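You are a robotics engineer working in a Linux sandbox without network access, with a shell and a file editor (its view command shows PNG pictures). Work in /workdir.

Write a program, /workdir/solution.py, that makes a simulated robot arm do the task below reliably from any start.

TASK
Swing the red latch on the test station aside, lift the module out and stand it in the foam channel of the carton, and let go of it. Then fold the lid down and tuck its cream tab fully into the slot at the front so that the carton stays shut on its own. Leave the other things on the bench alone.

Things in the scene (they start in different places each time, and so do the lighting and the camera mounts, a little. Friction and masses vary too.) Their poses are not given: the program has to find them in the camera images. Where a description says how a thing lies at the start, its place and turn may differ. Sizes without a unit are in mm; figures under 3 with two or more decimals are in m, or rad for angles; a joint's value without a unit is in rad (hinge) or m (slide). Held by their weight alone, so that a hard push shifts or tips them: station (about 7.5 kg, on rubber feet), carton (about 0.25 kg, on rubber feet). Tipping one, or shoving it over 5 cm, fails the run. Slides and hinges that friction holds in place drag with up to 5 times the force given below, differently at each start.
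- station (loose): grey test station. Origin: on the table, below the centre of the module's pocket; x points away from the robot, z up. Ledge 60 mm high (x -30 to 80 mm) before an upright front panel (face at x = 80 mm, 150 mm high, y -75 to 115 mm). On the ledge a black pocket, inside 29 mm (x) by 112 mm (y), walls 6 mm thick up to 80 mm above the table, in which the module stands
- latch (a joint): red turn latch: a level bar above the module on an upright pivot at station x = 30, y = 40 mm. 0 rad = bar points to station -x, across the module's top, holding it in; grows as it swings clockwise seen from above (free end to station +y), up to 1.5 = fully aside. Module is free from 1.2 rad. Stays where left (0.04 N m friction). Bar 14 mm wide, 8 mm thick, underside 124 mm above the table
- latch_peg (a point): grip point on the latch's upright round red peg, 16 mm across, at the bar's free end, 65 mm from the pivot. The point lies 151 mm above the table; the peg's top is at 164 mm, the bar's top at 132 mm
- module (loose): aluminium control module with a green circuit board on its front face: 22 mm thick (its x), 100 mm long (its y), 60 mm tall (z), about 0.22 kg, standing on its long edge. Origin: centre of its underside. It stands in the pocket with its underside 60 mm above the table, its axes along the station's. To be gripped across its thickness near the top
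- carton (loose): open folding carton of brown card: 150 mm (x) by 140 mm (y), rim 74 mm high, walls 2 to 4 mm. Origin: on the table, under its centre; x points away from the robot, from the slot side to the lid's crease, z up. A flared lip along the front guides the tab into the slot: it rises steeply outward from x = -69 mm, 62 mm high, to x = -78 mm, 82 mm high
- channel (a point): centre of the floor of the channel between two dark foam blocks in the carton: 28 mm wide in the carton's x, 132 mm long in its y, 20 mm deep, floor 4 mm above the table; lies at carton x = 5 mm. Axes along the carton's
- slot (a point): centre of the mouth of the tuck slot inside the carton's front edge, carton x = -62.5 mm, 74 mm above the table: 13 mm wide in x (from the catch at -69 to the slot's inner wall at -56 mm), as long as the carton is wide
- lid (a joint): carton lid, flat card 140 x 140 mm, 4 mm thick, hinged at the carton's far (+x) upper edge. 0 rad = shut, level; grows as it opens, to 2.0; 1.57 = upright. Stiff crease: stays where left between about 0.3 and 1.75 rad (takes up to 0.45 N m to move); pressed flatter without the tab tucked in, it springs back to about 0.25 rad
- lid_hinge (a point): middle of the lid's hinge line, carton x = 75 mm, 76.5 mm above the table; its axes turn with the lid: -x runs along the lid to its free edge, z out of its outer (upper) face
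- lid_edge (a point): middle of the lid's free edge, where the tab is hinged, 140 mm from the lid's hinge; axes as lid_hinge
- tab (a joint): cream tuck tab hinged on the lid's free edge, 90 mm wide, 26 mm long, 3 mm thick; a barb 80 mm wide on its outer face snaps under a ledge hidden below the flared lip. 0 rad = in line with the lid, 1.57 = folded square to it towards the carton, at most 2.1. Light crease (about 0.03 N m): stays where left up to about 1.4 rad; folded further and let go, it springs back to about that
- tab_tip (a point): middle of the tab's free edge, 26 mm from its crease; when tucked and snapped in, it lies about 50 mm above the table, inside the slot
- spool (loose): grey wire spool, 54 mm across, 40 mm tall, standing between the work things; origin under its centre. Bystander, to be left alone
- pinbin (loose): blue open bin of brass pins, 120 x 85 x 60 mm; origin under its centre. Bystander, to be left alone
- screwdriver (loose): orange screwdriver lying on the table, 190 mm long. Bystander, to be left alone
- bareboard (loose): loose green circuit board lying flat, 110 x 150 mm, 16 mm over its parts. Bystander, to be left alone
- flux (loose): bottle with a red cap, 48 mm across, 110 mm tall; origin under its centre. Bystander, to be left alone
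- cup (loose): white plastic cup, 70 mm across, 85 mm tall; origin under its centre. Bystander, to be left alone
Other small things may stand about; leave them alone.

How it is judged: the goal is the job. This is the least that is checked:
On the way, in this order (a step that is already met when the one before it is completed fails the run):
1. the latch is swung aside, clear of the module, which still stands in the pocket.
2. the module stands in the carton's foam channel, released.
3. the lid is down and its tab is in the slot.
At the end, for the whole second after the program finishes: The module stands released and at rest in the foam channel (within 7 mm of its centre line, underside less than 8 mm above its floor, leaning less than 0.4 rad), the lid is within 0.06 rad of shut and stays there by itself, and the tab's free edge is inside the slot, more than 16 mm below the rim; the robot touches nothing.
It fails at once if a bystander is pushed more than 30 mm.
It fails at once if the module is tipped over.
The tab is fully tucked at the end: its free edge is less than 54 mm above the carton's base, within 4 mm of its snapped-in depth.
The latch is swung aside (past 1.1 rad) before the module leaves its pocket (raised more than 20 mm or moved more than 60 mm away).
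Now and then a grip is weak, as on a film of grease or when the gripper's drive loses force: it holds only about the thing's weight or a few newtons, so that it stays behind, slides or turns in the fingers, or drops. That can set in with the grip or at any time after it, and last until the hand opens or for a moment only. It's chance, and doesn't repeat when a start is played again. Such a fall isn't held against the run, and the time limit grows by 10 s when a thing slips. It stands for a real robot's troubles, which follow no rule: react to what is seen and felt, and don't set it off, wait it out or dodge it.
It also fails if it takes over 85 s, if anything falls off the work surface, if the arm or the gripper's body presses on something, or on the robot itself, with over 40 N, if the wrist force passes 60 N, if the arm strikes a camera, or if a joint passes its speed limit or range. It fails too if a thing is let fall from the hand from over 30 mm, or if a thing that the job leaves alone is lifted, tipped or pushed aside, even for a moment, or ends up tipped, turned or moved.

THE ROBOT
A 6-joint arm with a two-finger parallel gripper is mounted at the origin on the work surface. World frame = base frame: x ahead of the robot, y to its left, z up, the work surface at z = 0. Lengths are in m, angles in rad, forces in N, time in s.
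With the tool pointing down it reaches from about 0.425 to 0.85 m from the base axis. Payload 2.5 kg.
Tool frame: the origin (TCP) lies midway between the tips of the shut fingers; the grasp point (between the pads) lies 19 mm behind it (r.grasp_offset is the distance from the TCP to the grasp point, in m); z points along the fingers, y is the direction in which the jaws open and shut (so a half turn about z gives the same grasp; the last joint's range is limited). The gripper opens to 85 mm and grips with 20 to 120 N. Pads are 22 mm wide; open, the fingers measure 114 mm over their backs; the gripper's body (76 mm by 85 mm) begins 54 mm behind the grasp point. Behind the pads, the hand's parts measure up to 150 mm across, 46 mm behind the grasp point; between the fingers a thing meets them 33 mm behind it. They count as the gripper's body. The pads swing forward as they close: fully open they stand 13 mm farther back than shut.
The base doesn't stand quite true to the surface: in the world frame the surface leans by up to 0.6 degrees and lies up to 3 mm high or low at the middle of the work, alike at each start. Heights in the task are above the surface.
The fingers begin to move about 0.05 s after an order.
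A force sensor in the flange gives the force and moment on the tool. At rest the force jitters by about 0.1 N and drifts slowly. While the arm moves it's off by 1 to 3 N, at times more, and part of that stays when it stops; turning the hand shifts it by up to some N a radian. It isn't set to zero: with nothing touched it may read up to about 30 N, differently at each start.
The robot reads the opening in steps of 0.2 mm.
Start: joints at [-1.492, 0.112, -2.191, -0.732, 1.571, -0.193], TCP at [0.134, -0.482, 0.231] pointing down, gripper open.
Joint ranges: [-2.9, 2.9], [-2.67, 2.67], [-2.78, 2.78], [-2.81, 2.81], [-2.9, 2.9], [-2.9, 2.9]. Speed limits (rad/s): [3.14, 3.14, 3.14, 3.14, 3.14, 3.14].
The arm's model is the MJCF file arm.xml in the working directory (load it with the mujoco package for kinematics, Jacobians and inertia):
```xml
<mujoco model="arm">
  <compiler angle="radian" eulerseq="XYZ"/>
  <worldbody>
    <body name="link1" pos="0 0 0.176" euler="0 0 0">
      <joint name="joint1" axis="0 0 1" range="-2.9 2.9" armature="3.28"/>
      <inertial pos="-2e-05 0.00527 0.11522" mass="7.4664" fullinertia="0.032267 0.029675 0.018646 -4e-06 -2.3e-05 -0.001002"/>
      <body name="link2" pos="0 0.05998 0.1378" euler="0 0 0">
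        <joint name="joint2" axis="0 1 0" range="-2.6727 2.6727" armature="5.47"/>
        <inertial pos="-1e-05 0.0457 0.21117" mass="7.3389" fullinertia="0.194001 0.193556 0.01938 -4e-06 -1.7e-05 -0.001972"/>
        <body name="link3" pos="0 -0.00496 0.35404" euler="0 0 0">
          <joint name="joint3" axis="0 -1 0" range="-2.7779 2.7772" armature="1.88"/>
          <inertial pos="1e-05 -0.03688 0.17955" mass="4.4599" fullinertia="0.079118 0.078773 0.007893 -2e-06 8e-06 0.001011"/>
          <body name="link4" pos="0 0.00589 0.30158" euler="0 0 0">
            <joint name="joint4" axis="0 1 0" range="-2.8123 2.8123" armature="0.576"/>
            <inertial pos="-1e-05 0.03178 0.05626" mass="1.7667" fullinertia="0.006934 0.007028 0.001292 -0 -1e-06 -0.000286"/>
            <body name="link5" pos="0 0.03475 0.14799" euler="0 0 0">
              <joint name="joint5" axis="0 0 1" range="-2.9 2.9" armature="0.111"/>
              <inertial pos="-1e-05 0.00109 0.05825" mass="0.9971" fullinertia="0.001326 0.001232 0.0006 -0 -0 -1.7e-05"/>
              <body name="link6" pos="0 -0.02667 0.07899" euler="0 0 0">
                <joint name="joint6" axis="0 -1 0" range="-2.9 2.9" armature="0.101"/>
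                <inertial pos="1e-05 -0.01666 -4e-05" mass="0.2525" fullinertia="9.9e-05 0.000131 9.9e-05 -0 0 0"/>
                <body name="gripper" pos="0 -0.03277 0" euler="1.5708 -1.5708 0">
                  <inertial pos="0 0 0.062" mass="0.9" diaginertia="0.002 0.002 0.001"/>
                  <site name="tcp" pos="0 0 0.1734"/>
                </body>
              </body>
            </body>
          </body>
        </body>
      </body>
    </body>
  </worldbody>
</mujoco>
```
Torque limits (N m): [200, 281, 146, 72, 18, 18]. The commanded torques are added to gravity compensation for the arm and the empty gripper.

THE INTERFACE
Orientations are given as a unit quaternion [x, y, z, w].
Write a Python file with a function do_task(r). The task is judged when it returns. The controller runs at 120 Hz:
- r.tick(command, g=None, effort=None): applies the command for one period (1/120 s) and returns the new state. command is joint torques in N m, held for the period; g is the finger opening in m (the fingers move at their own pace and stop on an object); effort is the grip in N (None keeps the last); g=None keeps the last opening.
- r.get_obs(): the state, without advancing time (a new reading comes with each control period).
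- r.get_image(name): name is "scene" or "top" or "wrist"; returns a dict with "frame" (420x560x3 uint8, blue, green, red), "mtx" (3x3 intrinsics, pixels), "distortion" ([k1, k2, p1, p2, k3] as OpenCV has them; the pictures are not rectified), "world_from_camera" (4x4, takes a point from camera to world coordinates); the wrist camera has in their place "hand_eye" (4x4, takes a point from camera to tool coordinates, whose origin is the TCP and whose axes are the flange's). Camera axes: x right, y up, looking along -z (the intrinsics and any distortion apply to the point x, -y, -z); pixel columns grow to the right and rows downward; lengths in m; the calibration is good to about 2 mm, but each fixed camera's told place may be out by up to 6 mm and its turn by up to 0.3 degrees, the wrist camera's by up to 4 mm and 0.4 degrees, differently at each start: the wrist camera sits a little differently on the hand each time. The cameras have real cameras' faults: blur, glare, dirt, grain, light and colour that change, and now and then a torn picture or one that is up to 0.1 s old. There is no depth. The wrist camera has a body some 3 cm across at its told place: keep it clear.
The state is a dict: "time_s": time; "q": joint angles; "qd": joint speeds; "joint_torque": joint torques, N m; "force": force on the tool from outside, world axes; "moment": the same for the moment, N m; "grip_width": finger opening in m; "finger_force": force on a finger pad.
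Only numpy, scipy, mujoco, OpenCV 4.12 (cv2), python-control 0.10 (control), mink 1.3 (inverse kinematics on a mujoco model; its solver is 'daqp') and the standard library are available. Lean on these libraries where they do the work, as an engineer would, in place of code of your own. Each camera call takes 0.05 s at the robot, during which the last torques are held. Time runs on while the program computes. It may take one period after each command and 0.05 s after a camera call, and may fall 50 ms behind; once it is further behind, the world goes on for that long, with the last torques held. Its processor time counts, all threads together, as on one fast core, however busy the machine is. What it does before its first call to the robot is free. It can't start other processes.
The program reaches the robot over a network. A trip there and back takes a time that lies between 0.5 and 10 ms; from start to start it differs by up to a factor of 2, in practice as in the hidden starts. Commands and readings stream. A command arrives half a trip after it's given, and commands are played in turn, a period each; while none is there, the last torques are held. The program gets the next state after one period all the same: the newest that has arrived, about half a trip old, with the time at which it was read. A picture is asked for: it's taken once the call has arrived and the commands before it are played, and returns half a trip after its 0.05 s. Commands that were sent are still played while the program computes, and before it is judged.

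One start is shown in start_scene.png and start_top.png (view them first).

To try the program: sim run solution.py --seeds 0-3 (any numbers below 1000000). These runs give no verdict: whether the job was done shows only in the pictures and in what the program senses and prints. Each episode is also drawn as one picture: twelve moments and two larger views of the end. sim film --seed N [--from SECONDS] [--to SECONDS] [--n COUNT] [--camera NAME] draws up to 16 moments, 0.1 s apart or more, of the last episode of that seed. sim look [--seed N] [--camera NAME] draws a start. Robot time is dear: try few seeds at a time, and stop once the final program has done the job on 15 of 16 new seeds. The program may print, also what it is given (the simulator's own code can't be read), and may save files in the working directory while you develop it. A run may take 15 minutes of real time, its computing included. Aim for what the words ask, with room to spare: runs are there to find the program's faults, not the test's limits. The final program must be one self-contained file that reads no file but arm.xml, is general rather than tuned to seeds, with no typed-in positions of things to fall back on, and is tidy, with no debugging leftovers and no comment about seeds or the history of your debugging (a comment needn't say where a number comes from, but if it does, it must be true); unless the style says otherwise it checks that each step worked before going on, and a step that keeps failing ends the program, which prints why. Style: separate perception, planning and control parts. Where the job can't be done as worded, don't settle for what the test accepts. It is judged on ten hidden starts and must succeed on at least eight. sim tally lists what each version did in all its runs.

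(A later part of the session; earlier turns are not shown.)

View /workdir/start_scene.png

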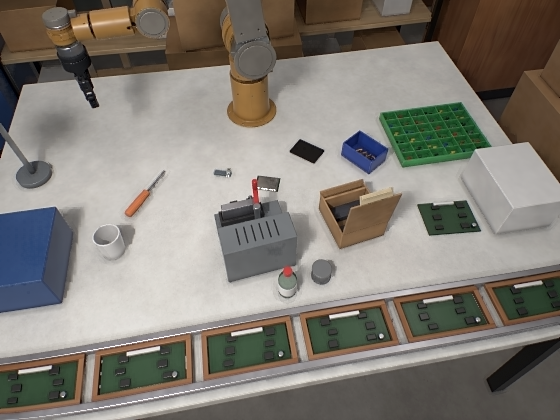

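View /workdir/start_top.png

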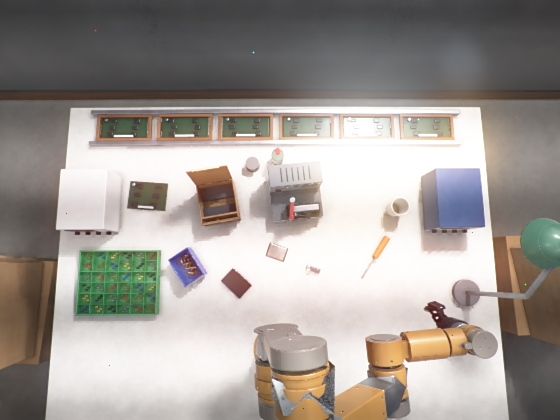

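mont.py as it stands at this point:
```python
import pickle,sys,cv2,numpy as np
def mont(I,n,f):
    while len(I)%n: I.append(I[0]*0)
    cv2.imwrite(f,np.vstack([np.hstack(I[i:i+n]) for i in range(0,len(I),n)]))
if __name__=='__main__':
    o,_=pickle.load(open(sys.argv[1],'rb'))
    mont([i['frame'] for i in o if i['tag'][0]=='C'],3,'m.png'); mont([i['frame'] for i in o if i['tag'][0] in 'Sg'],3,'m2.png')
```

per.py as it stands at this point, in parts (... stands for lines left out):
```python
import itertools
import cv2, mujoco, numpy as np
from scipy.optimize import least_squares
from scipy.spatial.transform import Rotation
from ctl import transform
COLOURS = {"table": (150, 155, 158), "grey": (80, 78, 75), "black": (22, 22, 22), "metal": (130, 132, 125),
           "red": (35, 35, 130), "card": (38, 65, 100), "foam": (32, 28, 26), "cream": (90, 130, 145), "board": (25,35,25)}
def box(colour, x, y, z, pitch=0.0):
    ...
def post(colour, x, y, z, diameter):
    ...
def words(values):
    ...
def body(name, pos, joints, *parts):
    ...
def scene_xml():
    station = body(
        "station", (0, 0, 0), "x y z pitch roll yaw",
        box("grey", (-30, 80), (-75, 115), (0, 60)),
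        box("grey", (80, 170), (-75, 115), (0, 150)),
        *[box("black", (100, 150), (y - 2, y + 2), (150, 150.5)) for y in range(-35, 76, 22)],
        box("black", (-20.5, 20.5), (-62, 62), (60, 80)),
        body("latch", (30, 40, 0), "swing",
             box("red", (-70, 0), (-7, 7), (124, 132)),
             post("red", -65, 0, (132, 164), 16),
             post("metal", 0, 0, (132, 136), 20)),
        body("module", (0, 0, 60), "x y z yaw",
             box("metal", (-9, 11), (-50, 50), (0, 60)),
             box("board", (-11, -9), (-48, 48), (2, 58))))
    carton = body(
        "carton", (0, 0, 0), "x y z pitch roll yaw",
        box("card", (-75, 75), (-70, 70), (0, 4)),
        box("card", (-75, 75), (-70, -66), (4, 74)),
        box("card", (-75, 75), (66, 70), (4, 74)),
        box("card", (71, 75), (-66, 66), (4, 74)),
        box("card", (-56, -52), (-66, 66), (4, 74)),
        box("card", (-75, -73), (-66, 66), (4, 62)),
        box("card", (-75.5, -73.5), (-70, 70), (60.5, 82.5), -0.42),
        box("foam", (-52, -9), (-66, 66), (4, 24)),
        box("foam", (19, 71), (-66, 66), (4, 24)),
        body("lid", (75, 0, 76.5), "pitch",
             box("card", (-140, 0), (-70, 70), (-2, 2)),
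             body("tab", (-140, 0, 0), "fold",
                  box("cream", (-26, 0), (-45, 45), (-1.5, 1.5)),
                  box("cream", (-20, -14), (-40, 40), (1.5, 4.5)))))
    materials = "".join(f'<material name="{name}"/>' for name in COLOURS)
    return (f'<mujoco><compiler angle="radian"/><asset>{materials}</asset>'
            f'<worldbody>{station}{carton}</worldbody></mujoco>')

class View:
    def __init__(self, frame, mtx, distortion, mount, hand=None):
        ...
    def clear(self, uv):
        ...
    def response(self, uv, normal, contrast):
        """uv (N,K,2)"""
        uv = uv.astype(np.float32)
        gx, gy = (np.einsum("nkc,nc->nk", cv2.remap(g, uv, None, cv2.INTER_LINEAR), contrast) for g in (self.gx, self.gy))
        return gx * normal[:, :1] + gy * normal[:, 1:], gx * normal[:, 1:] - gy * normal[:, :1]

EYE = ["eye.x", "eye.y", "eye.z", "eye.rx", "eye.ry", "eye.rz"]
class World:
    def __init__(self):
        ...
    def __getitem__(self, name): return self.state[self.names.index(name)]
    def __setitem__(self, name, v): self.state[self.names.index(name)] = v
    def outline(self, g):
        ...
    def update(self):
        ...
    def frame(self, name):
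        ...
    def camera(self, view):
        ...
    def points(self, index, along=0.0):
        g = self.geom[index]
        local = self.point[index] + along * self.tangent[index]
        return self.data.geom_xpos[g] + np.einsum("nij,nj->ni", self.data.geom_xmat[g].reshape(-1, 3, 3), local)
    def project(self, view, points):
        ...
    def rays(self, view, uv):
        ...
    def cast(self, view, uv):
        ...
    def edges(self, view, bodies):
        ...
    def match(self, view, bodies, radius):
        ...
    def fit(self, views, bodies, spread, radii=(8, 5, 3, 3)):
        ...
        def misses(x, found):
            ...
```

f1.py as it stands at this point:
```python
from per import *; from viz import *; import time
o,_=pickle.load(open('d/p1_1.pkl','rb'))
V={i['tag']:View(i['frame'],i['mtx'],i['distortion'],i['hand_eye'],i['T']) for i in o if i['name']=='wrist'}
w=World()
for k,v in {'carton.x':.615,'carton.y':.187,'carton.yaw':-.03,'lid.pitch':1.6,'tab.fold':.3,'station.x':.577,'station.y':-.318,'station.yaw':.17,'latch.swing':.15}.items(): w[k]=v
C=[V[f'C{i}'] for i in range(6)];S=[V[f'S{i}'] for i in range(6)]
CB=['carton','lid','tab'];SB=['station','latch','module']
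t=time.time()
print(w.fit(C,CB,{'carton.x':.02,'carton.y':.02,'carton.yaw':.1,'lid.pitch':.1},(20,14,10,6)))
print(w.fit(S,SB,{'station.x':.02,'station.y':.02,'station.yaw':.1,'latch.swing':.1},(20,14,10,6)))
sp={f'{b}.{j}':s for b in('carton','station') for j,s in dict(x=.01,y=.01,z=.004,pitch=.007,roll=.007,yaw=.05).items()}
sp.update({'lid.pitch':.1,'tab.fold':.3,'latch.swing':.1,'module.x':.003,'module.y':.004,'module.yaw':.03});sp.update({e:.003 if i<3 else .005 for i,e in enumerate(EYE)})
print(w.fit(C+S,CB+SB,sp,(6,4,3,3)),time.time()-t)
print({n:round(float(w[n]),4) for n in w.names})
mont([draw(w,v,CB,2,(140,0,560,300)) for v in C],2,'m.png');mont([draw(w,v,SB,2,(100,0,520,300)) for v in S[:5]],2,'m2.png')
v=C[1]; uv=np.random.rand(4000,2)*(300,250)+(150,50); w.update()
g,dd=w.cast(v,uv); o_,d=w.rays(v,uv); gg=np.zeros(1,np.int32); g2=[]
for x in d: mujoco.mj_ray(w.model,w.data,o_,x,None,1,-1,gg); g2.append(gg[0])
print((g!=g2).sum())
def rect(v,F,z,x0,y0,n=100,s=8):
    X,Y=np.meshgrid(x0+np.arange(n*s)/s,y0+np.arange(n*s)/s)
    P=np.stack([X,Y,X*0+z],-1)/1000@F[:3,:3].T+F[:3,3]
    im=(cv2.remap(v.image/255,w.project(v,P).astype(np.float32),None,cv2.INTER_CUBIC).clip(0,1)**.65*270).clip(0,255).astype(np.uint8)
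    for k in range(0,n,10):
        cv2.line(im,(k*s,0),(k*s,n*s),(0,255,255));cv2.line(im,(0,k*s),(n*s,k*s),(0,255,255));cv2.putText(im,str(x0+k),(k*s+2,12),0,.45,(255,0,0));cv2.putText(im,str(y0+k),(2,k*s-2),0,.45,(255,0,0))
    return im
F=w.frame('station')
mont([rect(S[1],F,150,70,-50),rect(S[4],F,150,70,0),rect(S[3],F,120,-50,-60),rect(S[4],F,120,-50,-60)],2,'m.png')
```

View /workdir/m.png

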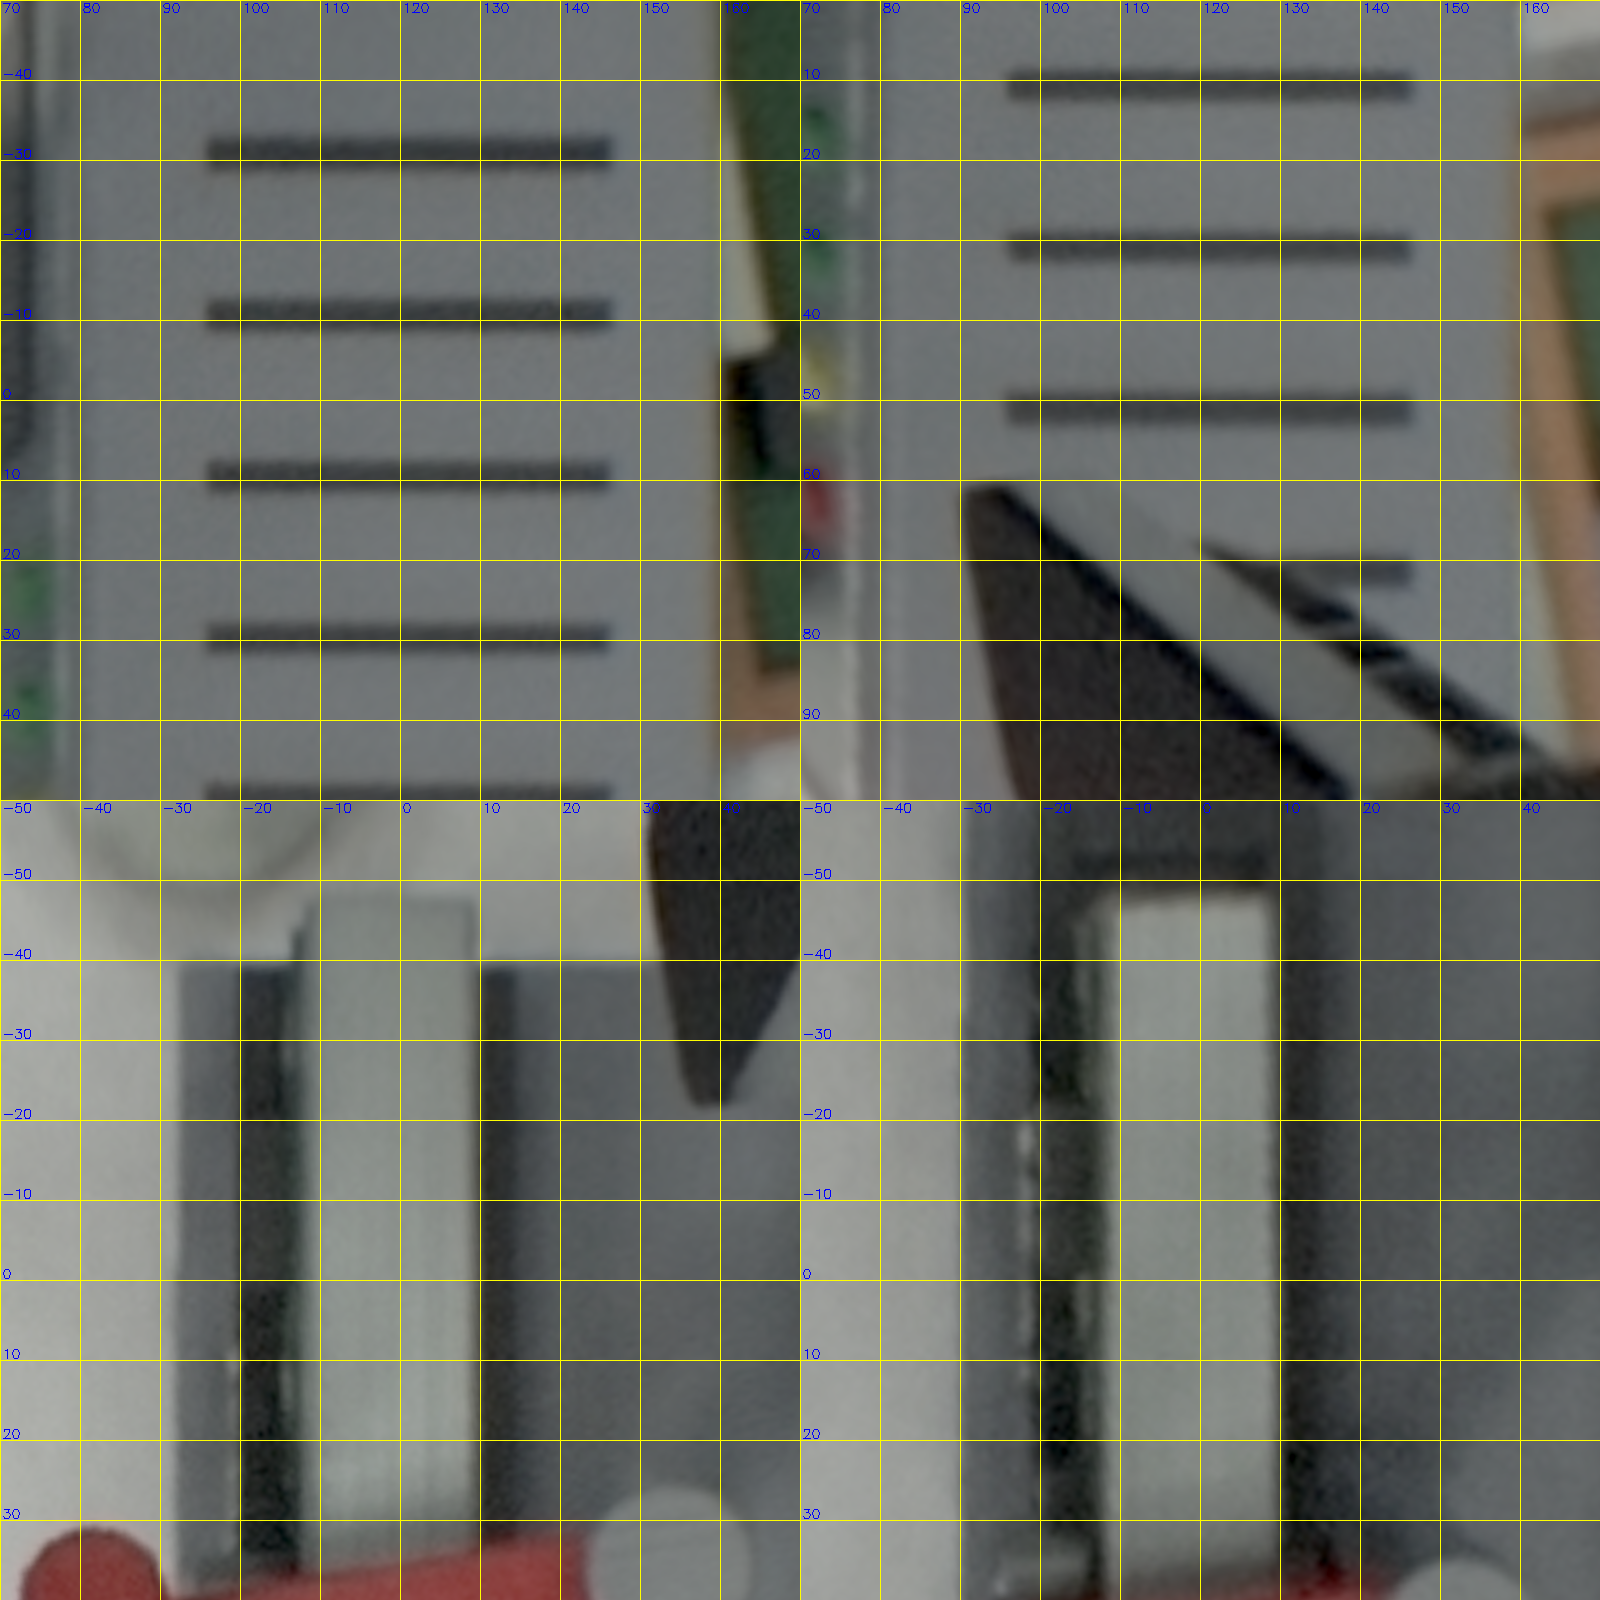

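```bash
cd /workdir; cat > solution.py <<'E'
"""Unlatch a module from its test station, stand it in a carton, and tuck the carton shut.

Perception  a box model of station, module and carton is fitted to the colour edges in the pictures.
Planning    tool poses and paths, worked out in the frames of the fitted things.
Control     computed-torque tracking of those paths, guarded by the wrist force.
Task        the steps in order, each one checked before the next.

Lengths are in metres, except in the model tables and in calls to mm().
"""
import itertools

import cv2
import mink
import mujoco
import numpy as np
from scipy.interpolate import CubicSpline
from scipy.optimize import least_squares
from scipy.spatial.transform import Rotation, Slerp


class TaskFailure(Exception):
    """A step could not be done; the message says why."""


def mm(*values):
    return np.array(values, float) / 1000


def transform(pos=(0, 0, 0), rotvec=(0, 0, 0)):
    T = np.eye(4)
    T[:3, :3] = cv2.Rodrigues(np.array(rotvec, float))[0]
    T[:3, 3] = pos
    return T


def steps(low, high, step):
    return np.arange(low, high + step / 2, step)


# ======================================================================================
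# Perception
# ======================================================================================

# Rough blue, green, red of each material. Only the direction of their differences is used.
COLOURS = {"table": (150, 155, 158), "grey": (80, 78, 75), "black": (22, 22, 22),
           "metal": (125, 127, 120), "board": (25, 35, 25), "red": (35, 35, 130),
           "card": (38, 65, 100), "foam": (32, 28, 26), "cream": (90, 130, 145)}
JOINTS = {"x": ("slide", "1 0 0"), "y": ("slide", "0 1 0"), "z": ("slide", "0 0 1"),
          "yaw": ("hinge", "0 0 1"), "pitch": ("hinge", "0 1 0"), "roll": ("hinge", "1 0 0"),
          "swing": ("hinge", "0 0 -1"), "fold": ("hinge", "0 -1 0")}
FREE = "x y z yaw pitch roll"
# Error of the wrist camera's told mount, with its expected size.
MOUNT_ERROR = {"eye.x": 0.002, "eye.y": 0.002, "eye.z": 0.002,
               "eye.rx": 0.004, "eye.ry": 0.004, "eye.rz": 0.004}
STATION, CARTON = ("station", "latch", "module"), ("carton", "lid", "tab")


def words(values):
    return " ".join(str(v) for v in values)


def box(colour, x, y, z, pitch=0.0):
    low, high = mm(x, y, z).T
    return (f'<body pos="{words((low + high) / 2)}" euler="0 {pitch} 0">'
            f'<geom type="box" material="{colour}" size="{words((high - low) / 2)}"/></body>')


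def post(colour, x, y, z, diameter):
    return (f'<body pos="{words(mm(x, y, np.mean(z)))}"><geom type="cylinder" material="{colour}" '
            f'size="{words(mm(diameter, z[1] - z[0]) / 2)}"/></body>')


def body(name, pos, joints, *parts):
    xml = "".join(f'<joint name="{name}.{j}" type="{JOINTS[j][0]}" axis="{JOINTS[j][1]}"/>'
                  for j in joints.split())
    return f'<body name="{name}" pos="{words(mm(*pos))}">{xml}{"".join(parts)}</body>'


def scene_xml():
    """Shapes of the things, each in its own frame, in mm."""
    station = body(
        "station", (0, 0, 0), FREE,
        box("grey", (-30, 80), (-75, 115), (0, 60)),
        box("grey", (80, 160), (-75, 115), (0, 150)),
        *[box("black", (95, 145), (y - 2, y + 2), (150, 150.5)) for y in range(-30, 71, 20)],
        box("black", (-20.5, 20.5), (-62, 62), (60, 80)),
        body("latch", (30, 40, 0), "swing",
             box("red", (-65, 0), (-7, 7), (124, 132)),
             post("red", -65, 0, (132, 164), 16),
             post("metal", 0, 0, (132, 135), 19)))
    module = body(
        "module", (0, 0, 0), FREE,
        box("metal", (-11, 11), (-50, 50), (0, 60)),
        box("board", (-12.5, -11), (-46, 46), (4, 56)))
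    carton = body(
        "carton", (0, 0, 0), FREE,
        box("card", (-75, 75), (-70, 70), (0, 4)),
        box("card", (-75, 75), (-70, -66), (4, 74)),
        box("card", (-75, 75), (66, 70), (4, 74)),
        box("card", (71, 75), (-66, 66), (4, 74)),
        box("card", (-56, -52), (-66, 66), (4, 74)),
        box("card", (-75, -73), (-66, 66), (4, 62)),
        box("card", (-75.5, -73.5), (-70, 70), (60.5, 82.5), pitch=-0.42),
        box("foam", (-52, -9), (-66, 66), (4, 24)),
        box("foam", (19, 71), (-66, 66), (4, 24)),
        body("lid", (75, 0, 76.5), "pitch",
             box("card", (-140, 0), (-70, 70), (-2, 2)),
             body("tab", (-140, 0, 0), "fold",
                  box("cream", (-26, 0), (-45, 45), (-1.5, 1.5)),
                  box("cream", (-20, -14), (-40, 40), (1.5, 4.5)))))
    materials = "".join(f'<material name="{name}"/>' for name in COLOURS)
    return (f'<mujoco><compiler angle="radian"/><asset>{materials}</asset>'
            f'<worldbody>{station}{module}{carton}</worldbody></mujoco>')


class View:
    """The median of a few pictures from one place: rectified, white-balanced, with its gradients."""

    def __init__(self, shots, hand=None, opening=0.0):
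        self.mtx, self.hand, self.opening = shots[0]["mtx"], hand, opening
        self.mount = shots[0]["world_from_camera" if hand is None else "hand_eye"]
        a, b, c = (shot["frame"] for shot in shots)
        median = np.maximum(np.minimum(a, b), np.minimum(np.maximum(a, b), c))
        image = cv2.undistort(median, self.mtx, shots[0]["distortion"]).astype(np.float32)
        white = np.percentile(image[::4, ::4].reshape(-1, 3), 80, axis=0)
        self.image = image * np.float32(COLOURS["table"] / np.maximum(white, 1))
        smooth = cv2.GaussianBlur(self.image, (0, 0), 0.8)
        self.gradients = [cv2.Sobel(smooth, cv2.CV_32F, dx, 1 - dx, scale=1 / 8) for dx in (1, 0)]

    def clear(self, uv):
        """Which pixels lie in the picture and are not covered by the gripper."""
        u, v = uv.T
        inside = (u > 8) & (u < 552) & (v > 8) & (v < 412)
        if self.hand is None:
            return inside
        between_fingers = (np.abs(u - 280) < 1300 * self.opening - 20) & (v < 360)
        return inside & ((v < 248) | between_fingers)

    def response(self, uv, normal, contrast):
        """Gradient of the expected colour step at pixels uv[edge, trial]: across and along each edge."""
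        uv = uv.astype(np.float32)
        gx, gy = (np.einsum("nkc,nc->nk", cv2.remap(g, uv, None, cv2.INTER_LINEAR), contrast)
                  for g in self.gradients)
        nx, ny = normal[:, :1], normal[:, 1:]
        return gx * nx + gy * ny, gx * ny - gy * nx


class World:
    """What is believed about the things: the model's joint values, by name, and ways to update them."""

    def __init__(self):
        m = self.model = mujoco.MjModel.from_xml_string(scene_xml())
        self.data = mujoco.MjData(m)
        self.names = [m.joint(j).name for j in range(m.njnt)] + list(MOUNT_ERROR)
        self.state = np.zeros(len(self.names))
        # The last row is for rays that hit nothing (geom -1).
        self.colour = np.array(list(COLOURS.values()), float)[np.r_[m.geom_matid, 0]]
        rows = np.array([(g, *p, *t) for g in range(m.ngeom) for p, t in self._outline(g)])
        self.geom, self.point, self.tangent = rows[:, 0].astype(int), rows[:, 1:4], rows[:, 4:]
        self.owner = np.array([m.body(m.body_parentid[m.geom_bodyid[g]]).name for g in self.geom])

    def __getitem__(self, name):
        return self.state[self.names.index(name)]

    def __setitem__(self, name, value):
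        self.state[self.names.index(name)] = value

    def frame(self, name):
        self._update()
        part = self.data.body(name)
        T = transform(part.xpos)
        T[:3, :3] = part.xmat.reshape(3, 3)
        return T

    def place(self, name, T):
        values = np.r_[T[:3, 3], Rotation.from_matrix(T[:3, :3]).as_euler("ZYX")]
        for joint, value in zip(FREE.split(), values):
            self[f"{name}.{joint}"] = value

    def camera(self, view):
        if view.hand is None:
            return view.mount
        return view.hand @ view.mount @ transform(self.state[-6:-3], self.state[-3:])

    def project(self, view, points):
        T = self.camera(view)
        p = (points - T[:3, 3]) @ T[:3, :3] * (1, -1, -1)
        return p[..., :2] / np.maximum(p[..., 2:], 1e-3) * np.diag(view.mtx)[:2] + view.mtx[:2, 2]

    def _outline(self, g):
        """Points along a geom's edges, with the edges' directions."""
        size = self.model.geom_size[g]
        if self.model.geom_type[g] == mujoco.mjtGeom.mjGEOM_CYLINDER:
            for a in np.linspace(0, 2 * np.pi, 20, endpoint=False):
                yield (size[0] * np.cos(a), size[0] * np.sin(a), size[1]), (-np.sin(a), np.cos(a), 0)
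            return
        for axis in range(3):
            count = int(size[axis] / 0.003)
            for signs, k in itertools.product(itertools.product((-1.0, 1.0), repeat=2), range(count)):
                yield size * np.insert(signs, axis, (2 * k + 1) / count - 1), np.eye(3)[axis]

    def _update(self):
        self.data.qpos[:] = self.state[:self.model.nq]
        mujoco.mj_kinematics(self.model, self.data)

    def _points(self, index, along=0.0):
        g, local = self.geom[index], self.point[index] + along * self.tangent[index]
        turn = self.data.geom_xmat[g].reshape(-1, 3, 3)
        return self.data.geom_xpos[g] + np.einsum("nij,nj->ni", turn, local)

    def _cast(self, view, uv):
        """The geom seen at each pixel, and its distance."""
        T = self.camera(view)
        rays = np.c_[(uv - view.mtx[:2, 2]) / np.diag(view.mtx)[:2], np.ones(len(uv))]
        rays = rays * (1, -1, -1) @ T[:3, :3].T
        rays /= np.linalg.norm(rays, axis=1, keepdims=True)
        geom, distance = np.zeros(len(uv), np.int32), np.zeros(len(uv))
        mujoco.mj_multiRay(self.model, self.data, T[:3, 3].copy(), rays.ravel(), None, 1, -1,
                           geom, distance, None, len(uv), 5.0)
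        return geom, np.where(geom < 0, np.inf, distance)

    def _edges(self, view, parts):
        """Visible edge points that part two colours: index, pixel, normal and expected colour step."""
        self._update()
        index = np.flatnonzero(np.isin(self.owner, parts))
        index = index[view.clear(self.project(view, self._points(index)))]
        points = self._points(index)
        uv = self.project(view, points)
        tangent = self.project(view, self._points(index, 0.001)) - uv
        normal = tangent[:, ::-1] * (1, -1) / np.linalg.norm(tangent, axis=1, keepdims=True)
        depth = np.linalg.norm(points - self.camera(view)[:3, 3], axis=1)
        aside = normal * (0.0002 * view.mtx[0, 0] / depth)[:, None]
        (left, to_left), (right, to_right) = self._cast(view, uv + aside), self._cast(view, uv - aside)
        own = self.geom[index]
        keep = ((left == own) | (right == own)) & (np.maximum(to_left, to_right) > depth - 0.002)
        contrast = self.colour[left] - self.colour[right]
        keep &= np.linalg.norm(contrast, axis=1) > 30
        # Hue counts for more than brightness, which shadows change.
        contrast = contrast[keep] - 0.6 * contrast[keep].mean(axis=1, keepdims=True)
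        return index[keep], uv[keep], normal[keep], contrast / np.linalg.norm(contrast, axis=1, keepdims=True)

    def _match(self, view, parts, radius):
        """The picture's edge next to each model edge point: index, pixel, normal and weight."""
        index, uv, normal, contrast = self._edges(view, parts)
        if not len(index):
            return index, uv, normal, np.zeros(0)
        trials = steps(-radius, radius, 0.5)
        across, along = view.response(uv[:, None] + normal[:, None] * trials[:, None], normal, contrast)
        inner = across[:, 1:-1]
        peak = (inner >= across[:, :-2]) & (inner > across[:, 2:]) & (inner > 1.5 * np.abs(along[:, 1:-1]))
        merit = np.where(peak, np.minimum(inner, 12) * (1 - 0.6 * np.abs(trials[1:-1]) / radius), 0)
        found, best = merit.max(axis=1) > 1.0, merit.argmax(axis=1) + 1
        a, b, c = (across[np.arange(len(index)), best + k] for k in (-1, 0, 1))
        shift = found * (trials[best] + 0.25 * (a - c) / np.minimum(a - 2 * b + c, -1e-6))
        return index, uv + normal * shift[:, None], normal, found * np.clip(b / 8, 0, 1)

    def search(self, views, parts, grid, shift=(), reach=0.0, step=0.002):
        """Try every combination of the grid's joint values, with the bodies in `shift` moved by up to
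        `reach` over the table. Keeps the best and returns its score, which is at most 1."""
        offsets = np.array([(x, y, 0) for x in steps(-reach, reach, step) for y in steps(-reach, reach, step)])
        best = (-np.inf, self.state.copy(), offsets[0])
        for values in itertools.product(*grid.values()):
            for name, value in zip(grid, values):
                self[name] = value
            total, count = np.zeros(len(offsets)), 20
            for view in views:
                index, _, normal, contrast = self._edges(view, parts)
                if len(index):
                    uv = self.project(view, self._points(index)[:, None] + offsets)
                    across, along = view.response(uv, normal, contrast)
                    total += np.clip((across - 0.5 * np.abs(along)) / 6, -0.3, 1).sum(axis=0)
                    count += len(index)
            if total.max() / count > best[0]:
                best = (total.max() / count, self.state.copy(), offsets[total.argmax()])
        score, self.state, offset = best
        for name in shift:
            self[f"{name}.x"] += offset[0]
            self[f"{name}.y"] += offset[1]
        return score

    def fit(self, views, parts, spread, radii=(6, 4, 3)):
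        """Robust least squares on the values named in `spread`, which gives how far each may be off.
        Returns the share of the model's edges that the pictures confirm."""
        free = [self.names.index(name) for name in spread]
        prior, sigma = self.state[free], np.array(list(spread.values()))

        def misses(x):
            self.state[free] = prior + x * sigma
            self._update()
            return np.concatenate([((self.project(view, self._points(index)) - uv) * normal).sum(axis=1)
                                   for view, (index, uv, normal, _) in zip(views, matches)])

        x = np.zeros(len(free))
        for radius in radii:
            matches = [self._match(view, parts, radius) for view in views]
            strength = np.concatenate([match[3] for match in matches])
            miss = misses(x)
            for _ in range(2):
                weight = np.sqrt(strength / (1 + (3 * miss / radius) ** 2)) / 2
                x = least_squares(lambda x: np.r_[weight * misses(x), x], x, method="lm", ftol=0.1).x
                miss = misses(x)
        return np.sum((np.abs(miss) < 1.5) & (strength > 0)) / max(len(miss), 1)


def spread(name, **sizes):
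    return {f"{name}.{joint}": size for joint, size in sizes.items()}


def colour_spots(world, view, height, measure, size, count):
    """The places within the arm's reach, at this height, where a colour measure is strongest."""
    cell = 0.004
    x, y = np.meshgrid(steps(0.3, 0.85, cell), steps(-0.7, 0.7, cell), indexing="ij")
    uv = world.project(view, np.dstack([x, y, np.full_like(x, height)])).astype(np.float32)
    blue, green, red = cv2.split(cv2.remap(view.image, uv, None, cv2.INTER_LINEAR))
    strength = cv2.GaussianBlur(measure(blue, green, red) / (blue + green + red + 60), (0, 0), size / cell)
    strength[(np.hypot(x, y) < 0.4) | (np.hypot(x, y) > 0.85)] = -1
    for _ in range(count):
        k = np.unravel_index(strength.argmax(), x.shape)
        yield np.array([x[k], y[k], 0])
        strength[np.hypot(x - x[k], y - y[k]) < 0.06] = -1


def locate_roughly(world, top, scene):
    """Find the station by its red latch and the carton by its brown card in the fixed cameras."""
    world["lid.pitch"], world["tab.fold"], world["latch.swing"] = 1.7, 0.3, 0.1
    yaws = steps(-0.8, 0.8, 0.1)

    def reddish(blue, green, red):
        return red - green - 1.5 * np.abs(green - blue)

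    def brownish(blue, green, red):
        return np.clip(np.minimum(red - green, 2 * (green - blue)), 0, 25)

    for name, parts, spots, spot_in_thing, reach in (
            ("station", ("station", "latch"), colour_spots(world, top, 0.14, reddish, 0.008, 3), mm(-10, 43, 0), 0.025),
            ("carton", ("carton", "lid"), colour_spots(world, top, 0.08, brownish, 0.04, 2), mm(25, 0, 0), 0.055)):
        candidates = []
        for spot in spots:
            world.place(name, transform(spot - spot_in_thing))
            score = world.search([top], parts, {f"{name}.yaw": yaws}, [name], reach, 0.005)
            grid = {f"{name}.yaw": world[f"{name}.yaw"] + steps(-0.1, 0.1, 0.05)}
            score += world.search([top, scene], parts, grid, [name], 0.009, 0.003)
            candidates.append((score / 2, world.state.copy()))
        score, world.state = max(candidates, key=lambda c: c[0])
        print(f"{name} seen at ({world[name + '.x']:.3f}, {world[name + '.y']:.3f}), match {score:.2f}",[round(c[0],2) for c in candidates])
        if score < 0.15:
            raise TaskFailure(f"the {name} is not to be seen")
    world.place("module", world.frame("station") @ transform(mm(0, 0, 60)))


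def measure_lid(world, views, lid_angles):
    """Update the lid's and the tab's angles, and the carton's place, which a push may have changed."""
    world.search(views, ("lid",), {"lid.pitch": lid_angles})
    world.fit(views, ("carton", "lid"), {**spread("carton", x=0.003, y=0.003, yaw=0.02), "lid.pitch": 0.05})
    world.search(views, ("tab",), {"tab.fold": steps(0, 2.0, 0.06)})
    return world.fit(views, CARTON, {"lid.pitch": 0.02, "tab.fold": 0.1}, (3, 3))


def locate_finely(world, station_views, carton_views):
    """Fit both things and the error of the wrist camera's mount to views taken with the hand turned
    several ways."""
    for name, parts, views, shift in (("station", ("station",), station_views, ["station", "module"]),
                                      ("carton", ("carton",), carton_views, ["carton"])):
        grid = {f"{name}.yaw": world[f"{name}.yaw"] + steps(-0.09, 0.09, 0.03)}
        world.search(views[:1], parts, grid, shift, 0.016)
        world.fit(views, parts, spread(name, x=0.01, y=0.01, yaw=0.05), (8, 6))
    world.place("module", world.frame("station") @ transform(mm(0, 0, 60)))
    world.search(station_views, ("latch",), {"latch.swing": steps(0, 0.7, 0.05)})
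    world.search(carton_views, ("lid",), {"lid.pitch": steps(1.3, 2.0, 0.02)})
    unknowns = {**MOUNT_ERROR, "latch.swing": 0.1, "lid.pitch": 0.05}
    for name in ("station", "carton"):
        unknowns.update(spread(name, x=0.01, y=0.01, z=0.004, yaw=0.05, pitch=0.006, roll=0.006))
    match = world.fit(station_views + carton_views, ("station", "latch", "carton", "lid"), unknowns, (6, 4, 3, 3))
    world.place("module", world.frame("station") @ transform(mm(0, 0, 60)))
    world.fit(station_views, ("module",), spread("module", x=0.003, y=0.003, yaw=0.02))
    world.search(carton_views, ("tab",), {"tab.fold": steps(0, 1.5, 0.06)})
    world.fit(carton_views, ("tab",), {"tab.fold": 0.1}, (3, 3))
    return match


# ======================================================================================
# Planning
# ======================================================================================

ACROSS = -np.pi / 2      # hand turn at which the jaws open along a thing's x
GRIP_DEPTH = 32          # mm of the module between the pads
HALF_PAD = 11            # mm
LID_LENGTH, TAB_LENGTH = 140, 26


def tool(frame, x, y, z, turn=0.0, lean=0.0):
    """Tool pose at a point (mm) of a thing's frame: pointing down, turned about the vertical, and
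    leaning so that the fingers point towards the thing's +x."""
    return (frame @ transform(mm(x, y, z), (0, -lean, 0)) @ transform(rotvec=(0, 0, turn))
            @ transform(rotvec=(np.pi, 0, 0)))


def raised(pose, height):
    return transform((0, 0, height)) @ pose


def curve(*poses):
    """Poses along the Bezier curve with these control poses; two of them give a straight line."""
    points = np.array([pose[:3, 3] for pose in poses])
    turn = Slerp([0, 1], Rotation.from_matrix([poses[0][:3, :3], poses[-1][:3, :3]]))
    path = []
    for s in np.linspace(0, 1, 4 * len(poses) - 1):
        p = points
        while len(p) > 1:
            p = (1 - s) * p[:-1] + s * p[1:]
        path.append(transform(p[0], turn(s).as_rotvec()))
    return path


def latch_path(station, start, end):
    """Round the latch's pivot with the peg between the pads, which face along the swing."""
    return [tool(station, 30 - 65 * np.cos(a), 40 + 65 * np.sin(a), 139, turn=-a)
            for a in np.linspace(start, end, 12)]


def on_lid(angle, along, out=0.0):
    """Carton x and z (mm) of a point `along` the lid from its hinge and `out` of its middle plane."""
    c, s = np.cos(angle), np.sin(angle)
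    return np.array([75 - along * c + out * s, 76.5 + along * s + out * c])


def tab_path(carton, lid, tab):
    """The shut fingertips bear down on the tab's free edge and take it round its crease. The force
    runs along the upright lid, so that it neither shuts the lid nor pushes the carton."""
    path = []
    for fold in np.linspace(tab, 1.85, 12):
        slope = lid - fold
        x, z = on_lid(lid, LID_LENGTH) + TAB_LENGTH * np.array([-np.cos(slope), np.sin(slope)])
        path.append(tool(carton, x + 2, 0, z + 1.5 + 3 * np.sin(fold)))
    return path


def lid_path(carton, start, end):
    """The near edge of the shut fingertips follows the lid's outer face round the hinge."""
    path = []
    for angle in np.linspace(start, end, 14):
        x, z = on_lid(angle, 126, 2)
        path.append(tool(carton, x + HALF_PAD, 0, z))
    return path


# ======================================================================================
# Control
# ======================================================================================

PERIOD = 1 / 120


class Kinematics:
    def __init__(self):
        self.model = mujoco.MjModel.from_xml_path("arm.xml")
        self.model.opt.gravity[:] = 0      # the robot compensates gravity itself
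        self.data = mujoco.MjData(self.model)
        self.configuration = mink.Configuration(self.model)
        self.task = mink.FrameTask("tcp", "site", position_cost=1.0, orientation_cost=0.3)
        self.limits = [mink.ConfigurationLimit(self.model, min_distance_from_limits=0.08)]

    def pose(self, q):
        self.data.qpos[:] = q
        mujoco.mj_kinematics(self.model, self.data)
        T = transform(self.data.site_xpos[0])
        T[:3, :3] = self.data.site_xmat[0].reshape(3, 3)
        return T

    def dynamics(self, q, qd):
        """Inertia matrix and Coriolis torques."""
        self.data.qpos[:], self.data.qvel[:] = q, qd
        mujoco.mj_forward(self.model, self.data)
        inertia = np.zeros((6, 6))
        mujoco.mj_fullM(self.model, self.data, inertia)
        return inertia, self.data.qfrc_bias.copy()

    def solve(self, pose, seed=None):
        """Joint angles for a tool pose: those nearest the seed, or else the elbow-up ones."""
        if seed is None:
            bearing = np.arctan2(pose[1, 3], pose[0, 3])
            turn = np.clip(bearing - np.arctan2(pose[1, 0], pose[0, 0]), -2.7, 2.7)
            seed = np.array([bearing, 0.3, -1.5, -0.2, np.pi / 2, turn])
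        self.configuration.update(seed)
        self.task.set_target(mink.SE3.from_matrix(pose))
        for _ in range(40):
            step = mink.solve_ik(self.configuration, [self.task], 1.0, "daqp", 1e-6, limits=self.limits)
            size = np.abs(step).max()
            self.configuration.integrate_inplace(step, 0.4 / max(size, 0.4))
            if size < 2e-3:
                break
        q = self.configuration.q.copy()
        if np.abs(self.pose(q) - pose).max() > 0.002:
            raise TaskFailure(f"the arm cannot reach {pose[:3, 3].round(3)}")
        return q


class Arm:
    BANDWIDTH = np.array([20.0, 20, 20, 22, 24, 24])            # rad/s
    DRY_FRICTION = np.array([2.4, 5.0, 2.2, 1.4, 0.3, 0.3])     # N m
    VISCOUS_FRICTION = np.array([2.0, 0.7, 0.8, 0.9, 0.18, 0.17])
    TOP_SPEED = np.array([1.5, 1.2, 1.5, 1.8, 1.8, 2.4])        # rad/s
    TOP_TORQUE = 0.6 * np.array([200, 281, 146, 72, 18, 18])
    COLLISION_FORCE = 32.0

    def __init__(self, robot, kinematics):
        self.robot, self.kinematics = robot, kinematics
        self.obs = robot.get_obs()
        self.target = self.obs["q"].copy()
        self.integral = np.zeros(6)
        self.opening, self.effort = 0.085, 20.0
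        self.sensed = self.zero = self.pose[:3, :3].T @ self.obs["force"]

    @property
    def pose(self):
        return self.kinematics.pose(self.obs["q"])

    @property
    def goal(self):
        return self.kinematics.pose(self.target)

    @property
    def force(self):
        """Smoothed force on the tool since the last tare, in world axes."""
        return self.pose[:3, :3] @ (self.sensed - self.zero)

    def _send(self, torque):
        self.obs = self.robot.tick(np.clip(torque, -self.TOP_TORQUE, self.TOP_TORQUE), self.opening, self.effort)
        # The sensor's offset turns with the hand, so it is filtered and tared in tool axes.
        self.sensed = self.sensed + 0.3 * (self.pose[:3, :3].T @ self.obs["force"] - self.sensed)

    def _track(self, q, qd=np.zeros(6), qdd=np.zeros(6)):
        inertia, coriolis = self.kinematics.dynamics(self.obs["q"], qd)
        w = np.outer(self.BANDWIDTH, self.BANDWIDTH)
        spring = (inertia * w) @ (q - self.obs["q"])
        damper = 1.7 * (inertia * np.sqrt(w)) @ (qd - self.obs["qd"])
        friction = self.DRY_FRICTION * np.tanh(qd / 0.01) + self.VISCOUS_FRICTION * qd
        self.integral += 4 * PERIOD * spring
        self.target = q
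        self._send(inertia @ qdd + coriolis + friction + spring + damper + self.integral)

    def hold(self, seconds):
        for _ in range(round(seconds / PERIOD)):
            self._track(self.target)

    def rest(self):
        """Leave the arm to its joint friction, so that it stands still while the program computes."""
        self.integral[:] = 0
        self._send(np.zeros(6))

    def tare(self):
        readings = []
        for _ in range(18):
            self._track(self.target)
            readings.append(self.sensed)
        self.zero = np.mean(readings[6:], axis=0)

    def fingers(self, opening, effort=20.0, wait=True):
        """Order an opening; if asked to, wait until the fingers stand still."""
        self.opening, self.effort = opening, effort
        if wait:
            self.hold(0.15)
            for _ in range(20):
                before = self.obs["grip_width"]
                self.hold(0.1)
                if abs(self.obs["grip_width"] - before) < 0.0003:
                    break

    def _run(self, knots, speed, stop):
        """Minimum-jerk run through joint knots. Returns whether `stop` ended it early."""
        knots = np.array(knots)
        travel = np.linalg.norm(np.diff([self.kinematics.pose(q)[:3, 3] for q in knots], axis=0), axis=1)
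        times = np.maximum(travel / speed, (np.abs(np.diff(knots, axis=0)) / self.TOP_SPEED).max(axis=1)) + 1e-4
        spline = CubicSpline(np.r_[0, np.cumsum(times)] / times.sum(), knots)
        duration = max(1.875 * times.sum(), 0.3 + 2.0 * np.sqrt(travel.sum()))
        u = np.linspace(0, 1, round(duration / PERIOD) + 1)[1:, None]
        s = (10 * u**3 - 15 * u**4 + 6 * u**5)[:, 0]
        sd, sdd = 30 * (u - u**2) ** 2 / duration, 60 * (u - 3 * u**2 + 2 * u**3) / duration**2
        for q, qd, qdd in zip(spline(s), spline(s, 1) * sd, spline(s, 2) * sd**2 + spline(s, 1) * sdd):
            self._track(q, qd, qdd)
            if stop and stop():
                self.target, self.integral = self.obs["q"].copy(), np.zeros(6)
                return True
            if np.linalg.norm(self.force) > self.COLLISION_FORCE:
                raise TaskFailure(f"the hand ran into something at {self.pose[:3, 3].round(3)}")
        return False

    def follow(self, path, speed=0.3, stop=None):
        """Move the tool along a path whose first pose is where it stands."""
        self.rest()
        knots = [self.target]
        for pose in path[1:]:
            knots.append(self.kinematics.solve(pose, knots[-1]))
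        return self._run(knots, speed, stop)

    def move(self, *poses, speed=0.3, stop=None):
        """Move straight to one pose, or to the last of several, cutting the corners at the others."""
        return self.follow(curve(self.goal, *poses), speed, stop)

    def swing(self, pose):
        """Move in joint space; for long ways above everything on the bench."""
        self.rest()
        self._run(np.linspace(self.target, self.kinematics.solve(pose), 5), 0.9, None)

    def look(self, camera="wrist"):
        self.hold(0.2)      # longer than a picture can be old
        self.rest()
        shots = [self.robot.get_image(camera) for _ in range(3)]
        self.rest()
        return View(shots, self.pose if camera == "wrist" else None, self.obs["grip_width"])


# ======================================================================================
# Task
# ======================================================================================

class Job:
    ATTEMPTS = 3

    def __init__(self, robot):
        self.world = World()
        self.arm = Arm(robot, Kinematics())

    def run(self):
        self.survey()
        self.open_latch()
        self.transfer_module()
        self.fold_tab()
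        self.shut_lid()

    def report(self, text):
        print(f"{self.arm.obs['time_s']:5.1f} s  {text}")

    def look_from(self, pose):
        self.arm.swing(pose)
        return self.arm.look()

    def survey(self):
        arm, world = self.arm, self.world
        locate_roughly(world, arm.look("top"), arm.look("scene"))
        arm.move(raised(arm.goal, 0.08))
        carton, station = world.frame("carton"), world.frame("station")
        carton_views = [self.look_from(pose) for pose in (
            tool(carton, 10, 15, 300, -ACROSS), tool(carton, 10, -15, 300, ACROSS),
            tool(carton, -70, -20, 290, ACROSS, lean=0.4))]
        station_views = [self.look_from(pose) for pose in (
            tool(station, 30, -10, 300, ACROSS), tool(station, -50, 0, 230, ACROSS, lean=0.4),
            tool(station, -25, 30, 250))]
        match = locate_finely(world, station_views, carton_views)
        self.report(f"surveyed: match {match:.2f}, latch {world['latch.swing']:.2f}, "
                    f"lid {world['lid.pitch']:.2f}, tab {world['tab.fold']:.2f} rad")
        if match < 0.4:
            raise TaskFailure("the wrist camera's pictures do not match the station and the carton")

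    def open_latch(self):
        arm, world = self.arm, self.world
        station = world.frame("station")
        for _ in range(self.ATTEMPTS):
            path = latch_path(station, world["latch.swing"], 1.46)
            arm.fingers(0.04, wait=False)
            arm.move(raised(path[0], 0.045))
            arm.tare()
            if not arm.move(path[0], speed=0.1, stop=lambda: arm.force[2] > 10):
                arm.fingers(0.0)
                arm.follow(path, 0.15, stop=lambda: np.linalg.norm(arm.force) > 20)
                arm.fingers(0.04)
            arm.move(raised(arm.goal, 0.045))
            arm.fingers(0.05, wait=False)
            arm.move(tool(station, 0, -20, 220, ACROSS))
            view = arm.look()
            world.search([view], ("latch",), {"latch.swing": steps(0, 1.55, 0.04)})
            world.fit([view], STATION, {"latch.swing": 0.05, **spread("module", x=0.003, y=0.003, yaw=0.02)})
            self.report(f"latch at {world['latch.swing']:.2f} rad")
            if world["latch.swing"] > 1.3:
                return
        raise TaskFailure("the latch does not swing aside")

    def transfer_module(self):
        arm, world = self.arm, self.world
        station, carton = world.frame("station"), world.frame("carton")
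        height = 60 - GRIP_DEPTH
        grasp = tool(world.frame("module"), 0, 0, height, ACROSS)
        arm.fingers(0.042, wait=False)
        arm.move(raised(grasp, 0.05))
        arm.tare()
        arm.move(grasp, speed=0.1, stop=lambda: arm.force[2] > 10)
        arm.fingers(0.0, 80)
        arm.look()
        arm.move(tool(station, 0, 0, 60 + height, ACROSS))
        arm.move(tool(station, 0, 0, 125 + height, ACROSS), speed=0.12)
        arm.look()
        arm.move(tool(station, -120, 0, 125 + height, ACROSS), tool(carton, -130, 0, 125 + height, ACROSS),
                 tool(carton, -20, 0, 125 + height, ACROSS), speed=0.4)
        arm.move(tool(carton, -20, 0, 60 + height, ACROSS), tool(carton, 5, 0, 45 + height, ACROSS))
        arm.look()
        arm.tare()
        touched = arm.move(tool(carton, 5, 0, -2 + height, ACROSS), speed=0.04, stop=lambda: arm.force[2] > 5)
        self.report(f"down {touched} {(np.linalg.inv(carton) @ arm.pose)[:3, 3]}")
        arm.fingers(0.036)
        arm.move(tool(carton, 5, 0, 75, ACROSS), speed=0.15)
        arm.move(tool(carton, -25, 0, 80, ACROSS), tool(carton, -25, -20, 200, ACROSS))
        arm.look()
        arm.fingers(0.0, wait=False)

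    def look_at_lid(self, angles):
        arm, world = self.arm, self.world
        arm.move(tool(world.frame("carton"), -20, 0, 290))
        match = measure_lid(world, [arm.look()], angles)
        self.report(f"lid at {world['lid.pitch']:.2f}, tab at {world['tab.fold']:.2f} rad, match {match:.2f}")

    def fold_tab(self):
        arm, world = self.arm, self.world
        self.look_at_lid(steps(1.2, 2.0, 0.02))
        for _ in range(self.ATTEMPTS):
            path = tab_path(world.frame("carton"), world["lid.pitch"], world["tab.fold"])
            arm.move(raised(path[0], 0.02))
            arm.tare()
            arm.move(path[0], speed=0.05)
            arm.follow(path, 0.04, stop=lambda: np.linalg.norm(arm.force) > 20)
            arm.move(raised(arm.goal, 0.04))
            self.look_at_lid(steps(0.8, 2.0, 0.02))
            if world["tab.fold"] > 1.25:
                return
        raise TaskFailure("the tab does not stay folded")

    def shut_lid(self):
        arm, world = self.arm, self.world
        carton = world.frame("carton")
        path = lid_path(carton, world["lid.pitch"] + 0.12, 0.3)
        arm.move(raised(path[0], 0.06))
        arm.move(path[0], speed=0.15)
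        arm.tare()
        arm.follow(path, 0.1)
        arm.look()
        arm.tare()
        arm.follow(lid_path(carton, 0.3, -0.04), 0.03, stop=lambda: arm.force[2] > 22)
        self.report(f"pressed {arm.force} {(np.linalg.inv(carton) @ arm.pose)[:3, 3]}")
        arm.move(raised(arm.goal, 0.06))
        arm.move(tool(carton, -120, -30, 170, ACROSS, lean=0.5))
        match = measure_lid(world, [arm.look()], steps(0, 0.5, 0.01))
        self.report(f"lid at {world['lid.pitch']:.3f}, tab at {world['tab.fold']:.2f} rad, match {match:.2f}")


def do_task(r):
    job = Job(r)
    try:
        job.run()
    except TaskFailure as failure:
        job.report(f"stopped: {failure}")
        job.arm.target = job.arm.obs["q"].copy()
    job.arm.hold(0.2)
    job.arm.rest()
E
cat > devtail.py <<'E'

import pickle as _p, time as _t
_REC={'views':[],'log':[],'notes':[]}
_oi=View.__init__
def _vi(self,shots,hand=None,opening=0.0):
    _oi(self,shots,hand,opening); _REC['views'].append(dict(shots=[dict(s) for s in shots],hand=hand,opening=opening,t=_J[0].arm.obs['time_s'],before=_J[0].world.state.copy()))
View.__init__=_vi
_os=Arm._send
def _send(self,tq):
    _os(self,tq);o=self.obs
    _REC['log'].append(np.r_[o['time_s'],o['q'],self.target,self.force,o['grip_width'],o['finger_force'],o['force'],o['moment']])
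Arm._send=_send
_J=[];_ji=Job.__init__
def _jinit(self,r): _J.append(self);_ji(self,r)
Job.__init__=_jinit
_jr=Job.report
def _rep(self,t): _jr(self,t);_REC['notes'].append((self.arm.obs['time_s'],t,self.world.state.copy()))
Job.report=_rep
_do=do_task
def do_task(r):
    try: _do(r)
    finally:
        n=f'd/r_{_t.time_ns()//1000000%10**9}.pkl';_p.dump(_REC,open(n,'wb'));print('REC',n)
E
cat > dev.sh <<'E'
#!/bin/bash
cat solution.py devtail.py > run.py; sim run run.py --seeds $1 | tee last.txt
awk '/^seed [0-9]+: /{s=$2;sub(":","",s)} /REC /{print $2, "d/s" s ".pkl"}' last.txt | xargs -r -L1 mv
E
chmod +x dev.sh; cat > c1.py <<'E'
from solution import *; import pickle,glob,time
from mont import mont
I=[]
for f in sorted(glob.glob('d/p0*')):
    o=pickle.load(open(f,'rb')); w=World(); t=time.time()
    top,sc=View([o['top']]*3),View([o['scene']]*3); locate_roughly(w,top,sc); print(time.time()-t,w['station.yaw'],w['carton.yaw'])
# free pictures with a nominal camera pose
for f in [f'pics/look_{i}.png' for i in range(1,7)]+['start_top.png']:
    s=dict(o['top']);s['frame']=cv2.imread(f);v=View([s]*3);w=World();locate_roughly(w,v,v);print(w['station.yaw'],w['carton.yaw'])
E
OMP_NUM_THREADS=1 python c1.py
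```

```text
station seen at (0.583, -0.315), match 0.63 [np.float64(0.63), np.float64(0.12), np.float64(0.09)]
carton seen at (0.613, 0.187), match 0.71 [np.float64(0.53), np.float64(0.71)]
0.8795182704925537 0.14999999999999974 -0.050000000000000225
station seen at (0.451, 0.299), match 0.58 [np.float64(0.13), np.float64(0.58), np.float64(0.09)]
carton seen at (0.491, -0.112), match 0.71 [np.float64(0.71), np.float64(0.52)]
0.875603199005127 -0.20000000000000018 0.049999999999999795
station seen at (0.580, -0.317), match 0.66 [np.float64(0.66), np.float64(0.17), np.float64(0.11)]
carton seen at (0.608, 0.174), match 0.85 [np.float64(0.66), np.float64(0.85)]
0.19999999999999973 -2.220446049250313e-16
station seen at (0.422, -0.266), match 0.75 [np.float64(0.75), np.float64(0.18), np.float64(0.25)]
carton seen at (0.581, 0.109), match 0.80 [np.float64(0.69), np.float64(0.8)]
-0.1000000000000002 -0.20000000000000018
station seen at (0.510, -0.344), match 0.69 [np.float64(0.69), np.float64(0.25), np.float64(0.08)]
carton seen at (0.492, 0.270), match 0.69 [np.float64(0.68), np.float64(0.69)]
-2.220446049250313e-16 -0.1000000000000002
station seen at (0.542, 0.168), match 0.66 [np.float64(0.66), np.float64(0.12), np.float64(0.24)]
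carton seen at (0.510, -0.255), match 0.73 [np.float64(0.73), np.float64(0.56)]
-0.20000000000000018 -0.15000000000000016
station seen at (0.580, -0.346), match 0.68 [np.float64(0.68), np.float64(0.18), np.float64(0.1)]
carton seen at (0.570, 0.185), match 0.84 [np.float64(0.82), np.float64(0.84)]
-0.1000000000000002 -0.20000000000000018
station seen at (0.485, 0.281), match 0.69 [np.float64(0.69), np.float64(0.15), np.float64(0.08)]
carton seen at (0.542, -0.241), match 0.79 [np.float64(0.79), np.float64(0.54)]
-0.050000000000000225 -0.1000000000000002
station seen at (0.499, -0.092), match 0.64 [np.float64(0.64), np.float64(0.13), np.float64(0.07)]
carton seen at (0.539, 0.222), match 0.78 [np.float64(0.78), np.float64(0.77)]
0.09999999999999976 0.14999999999999974
```

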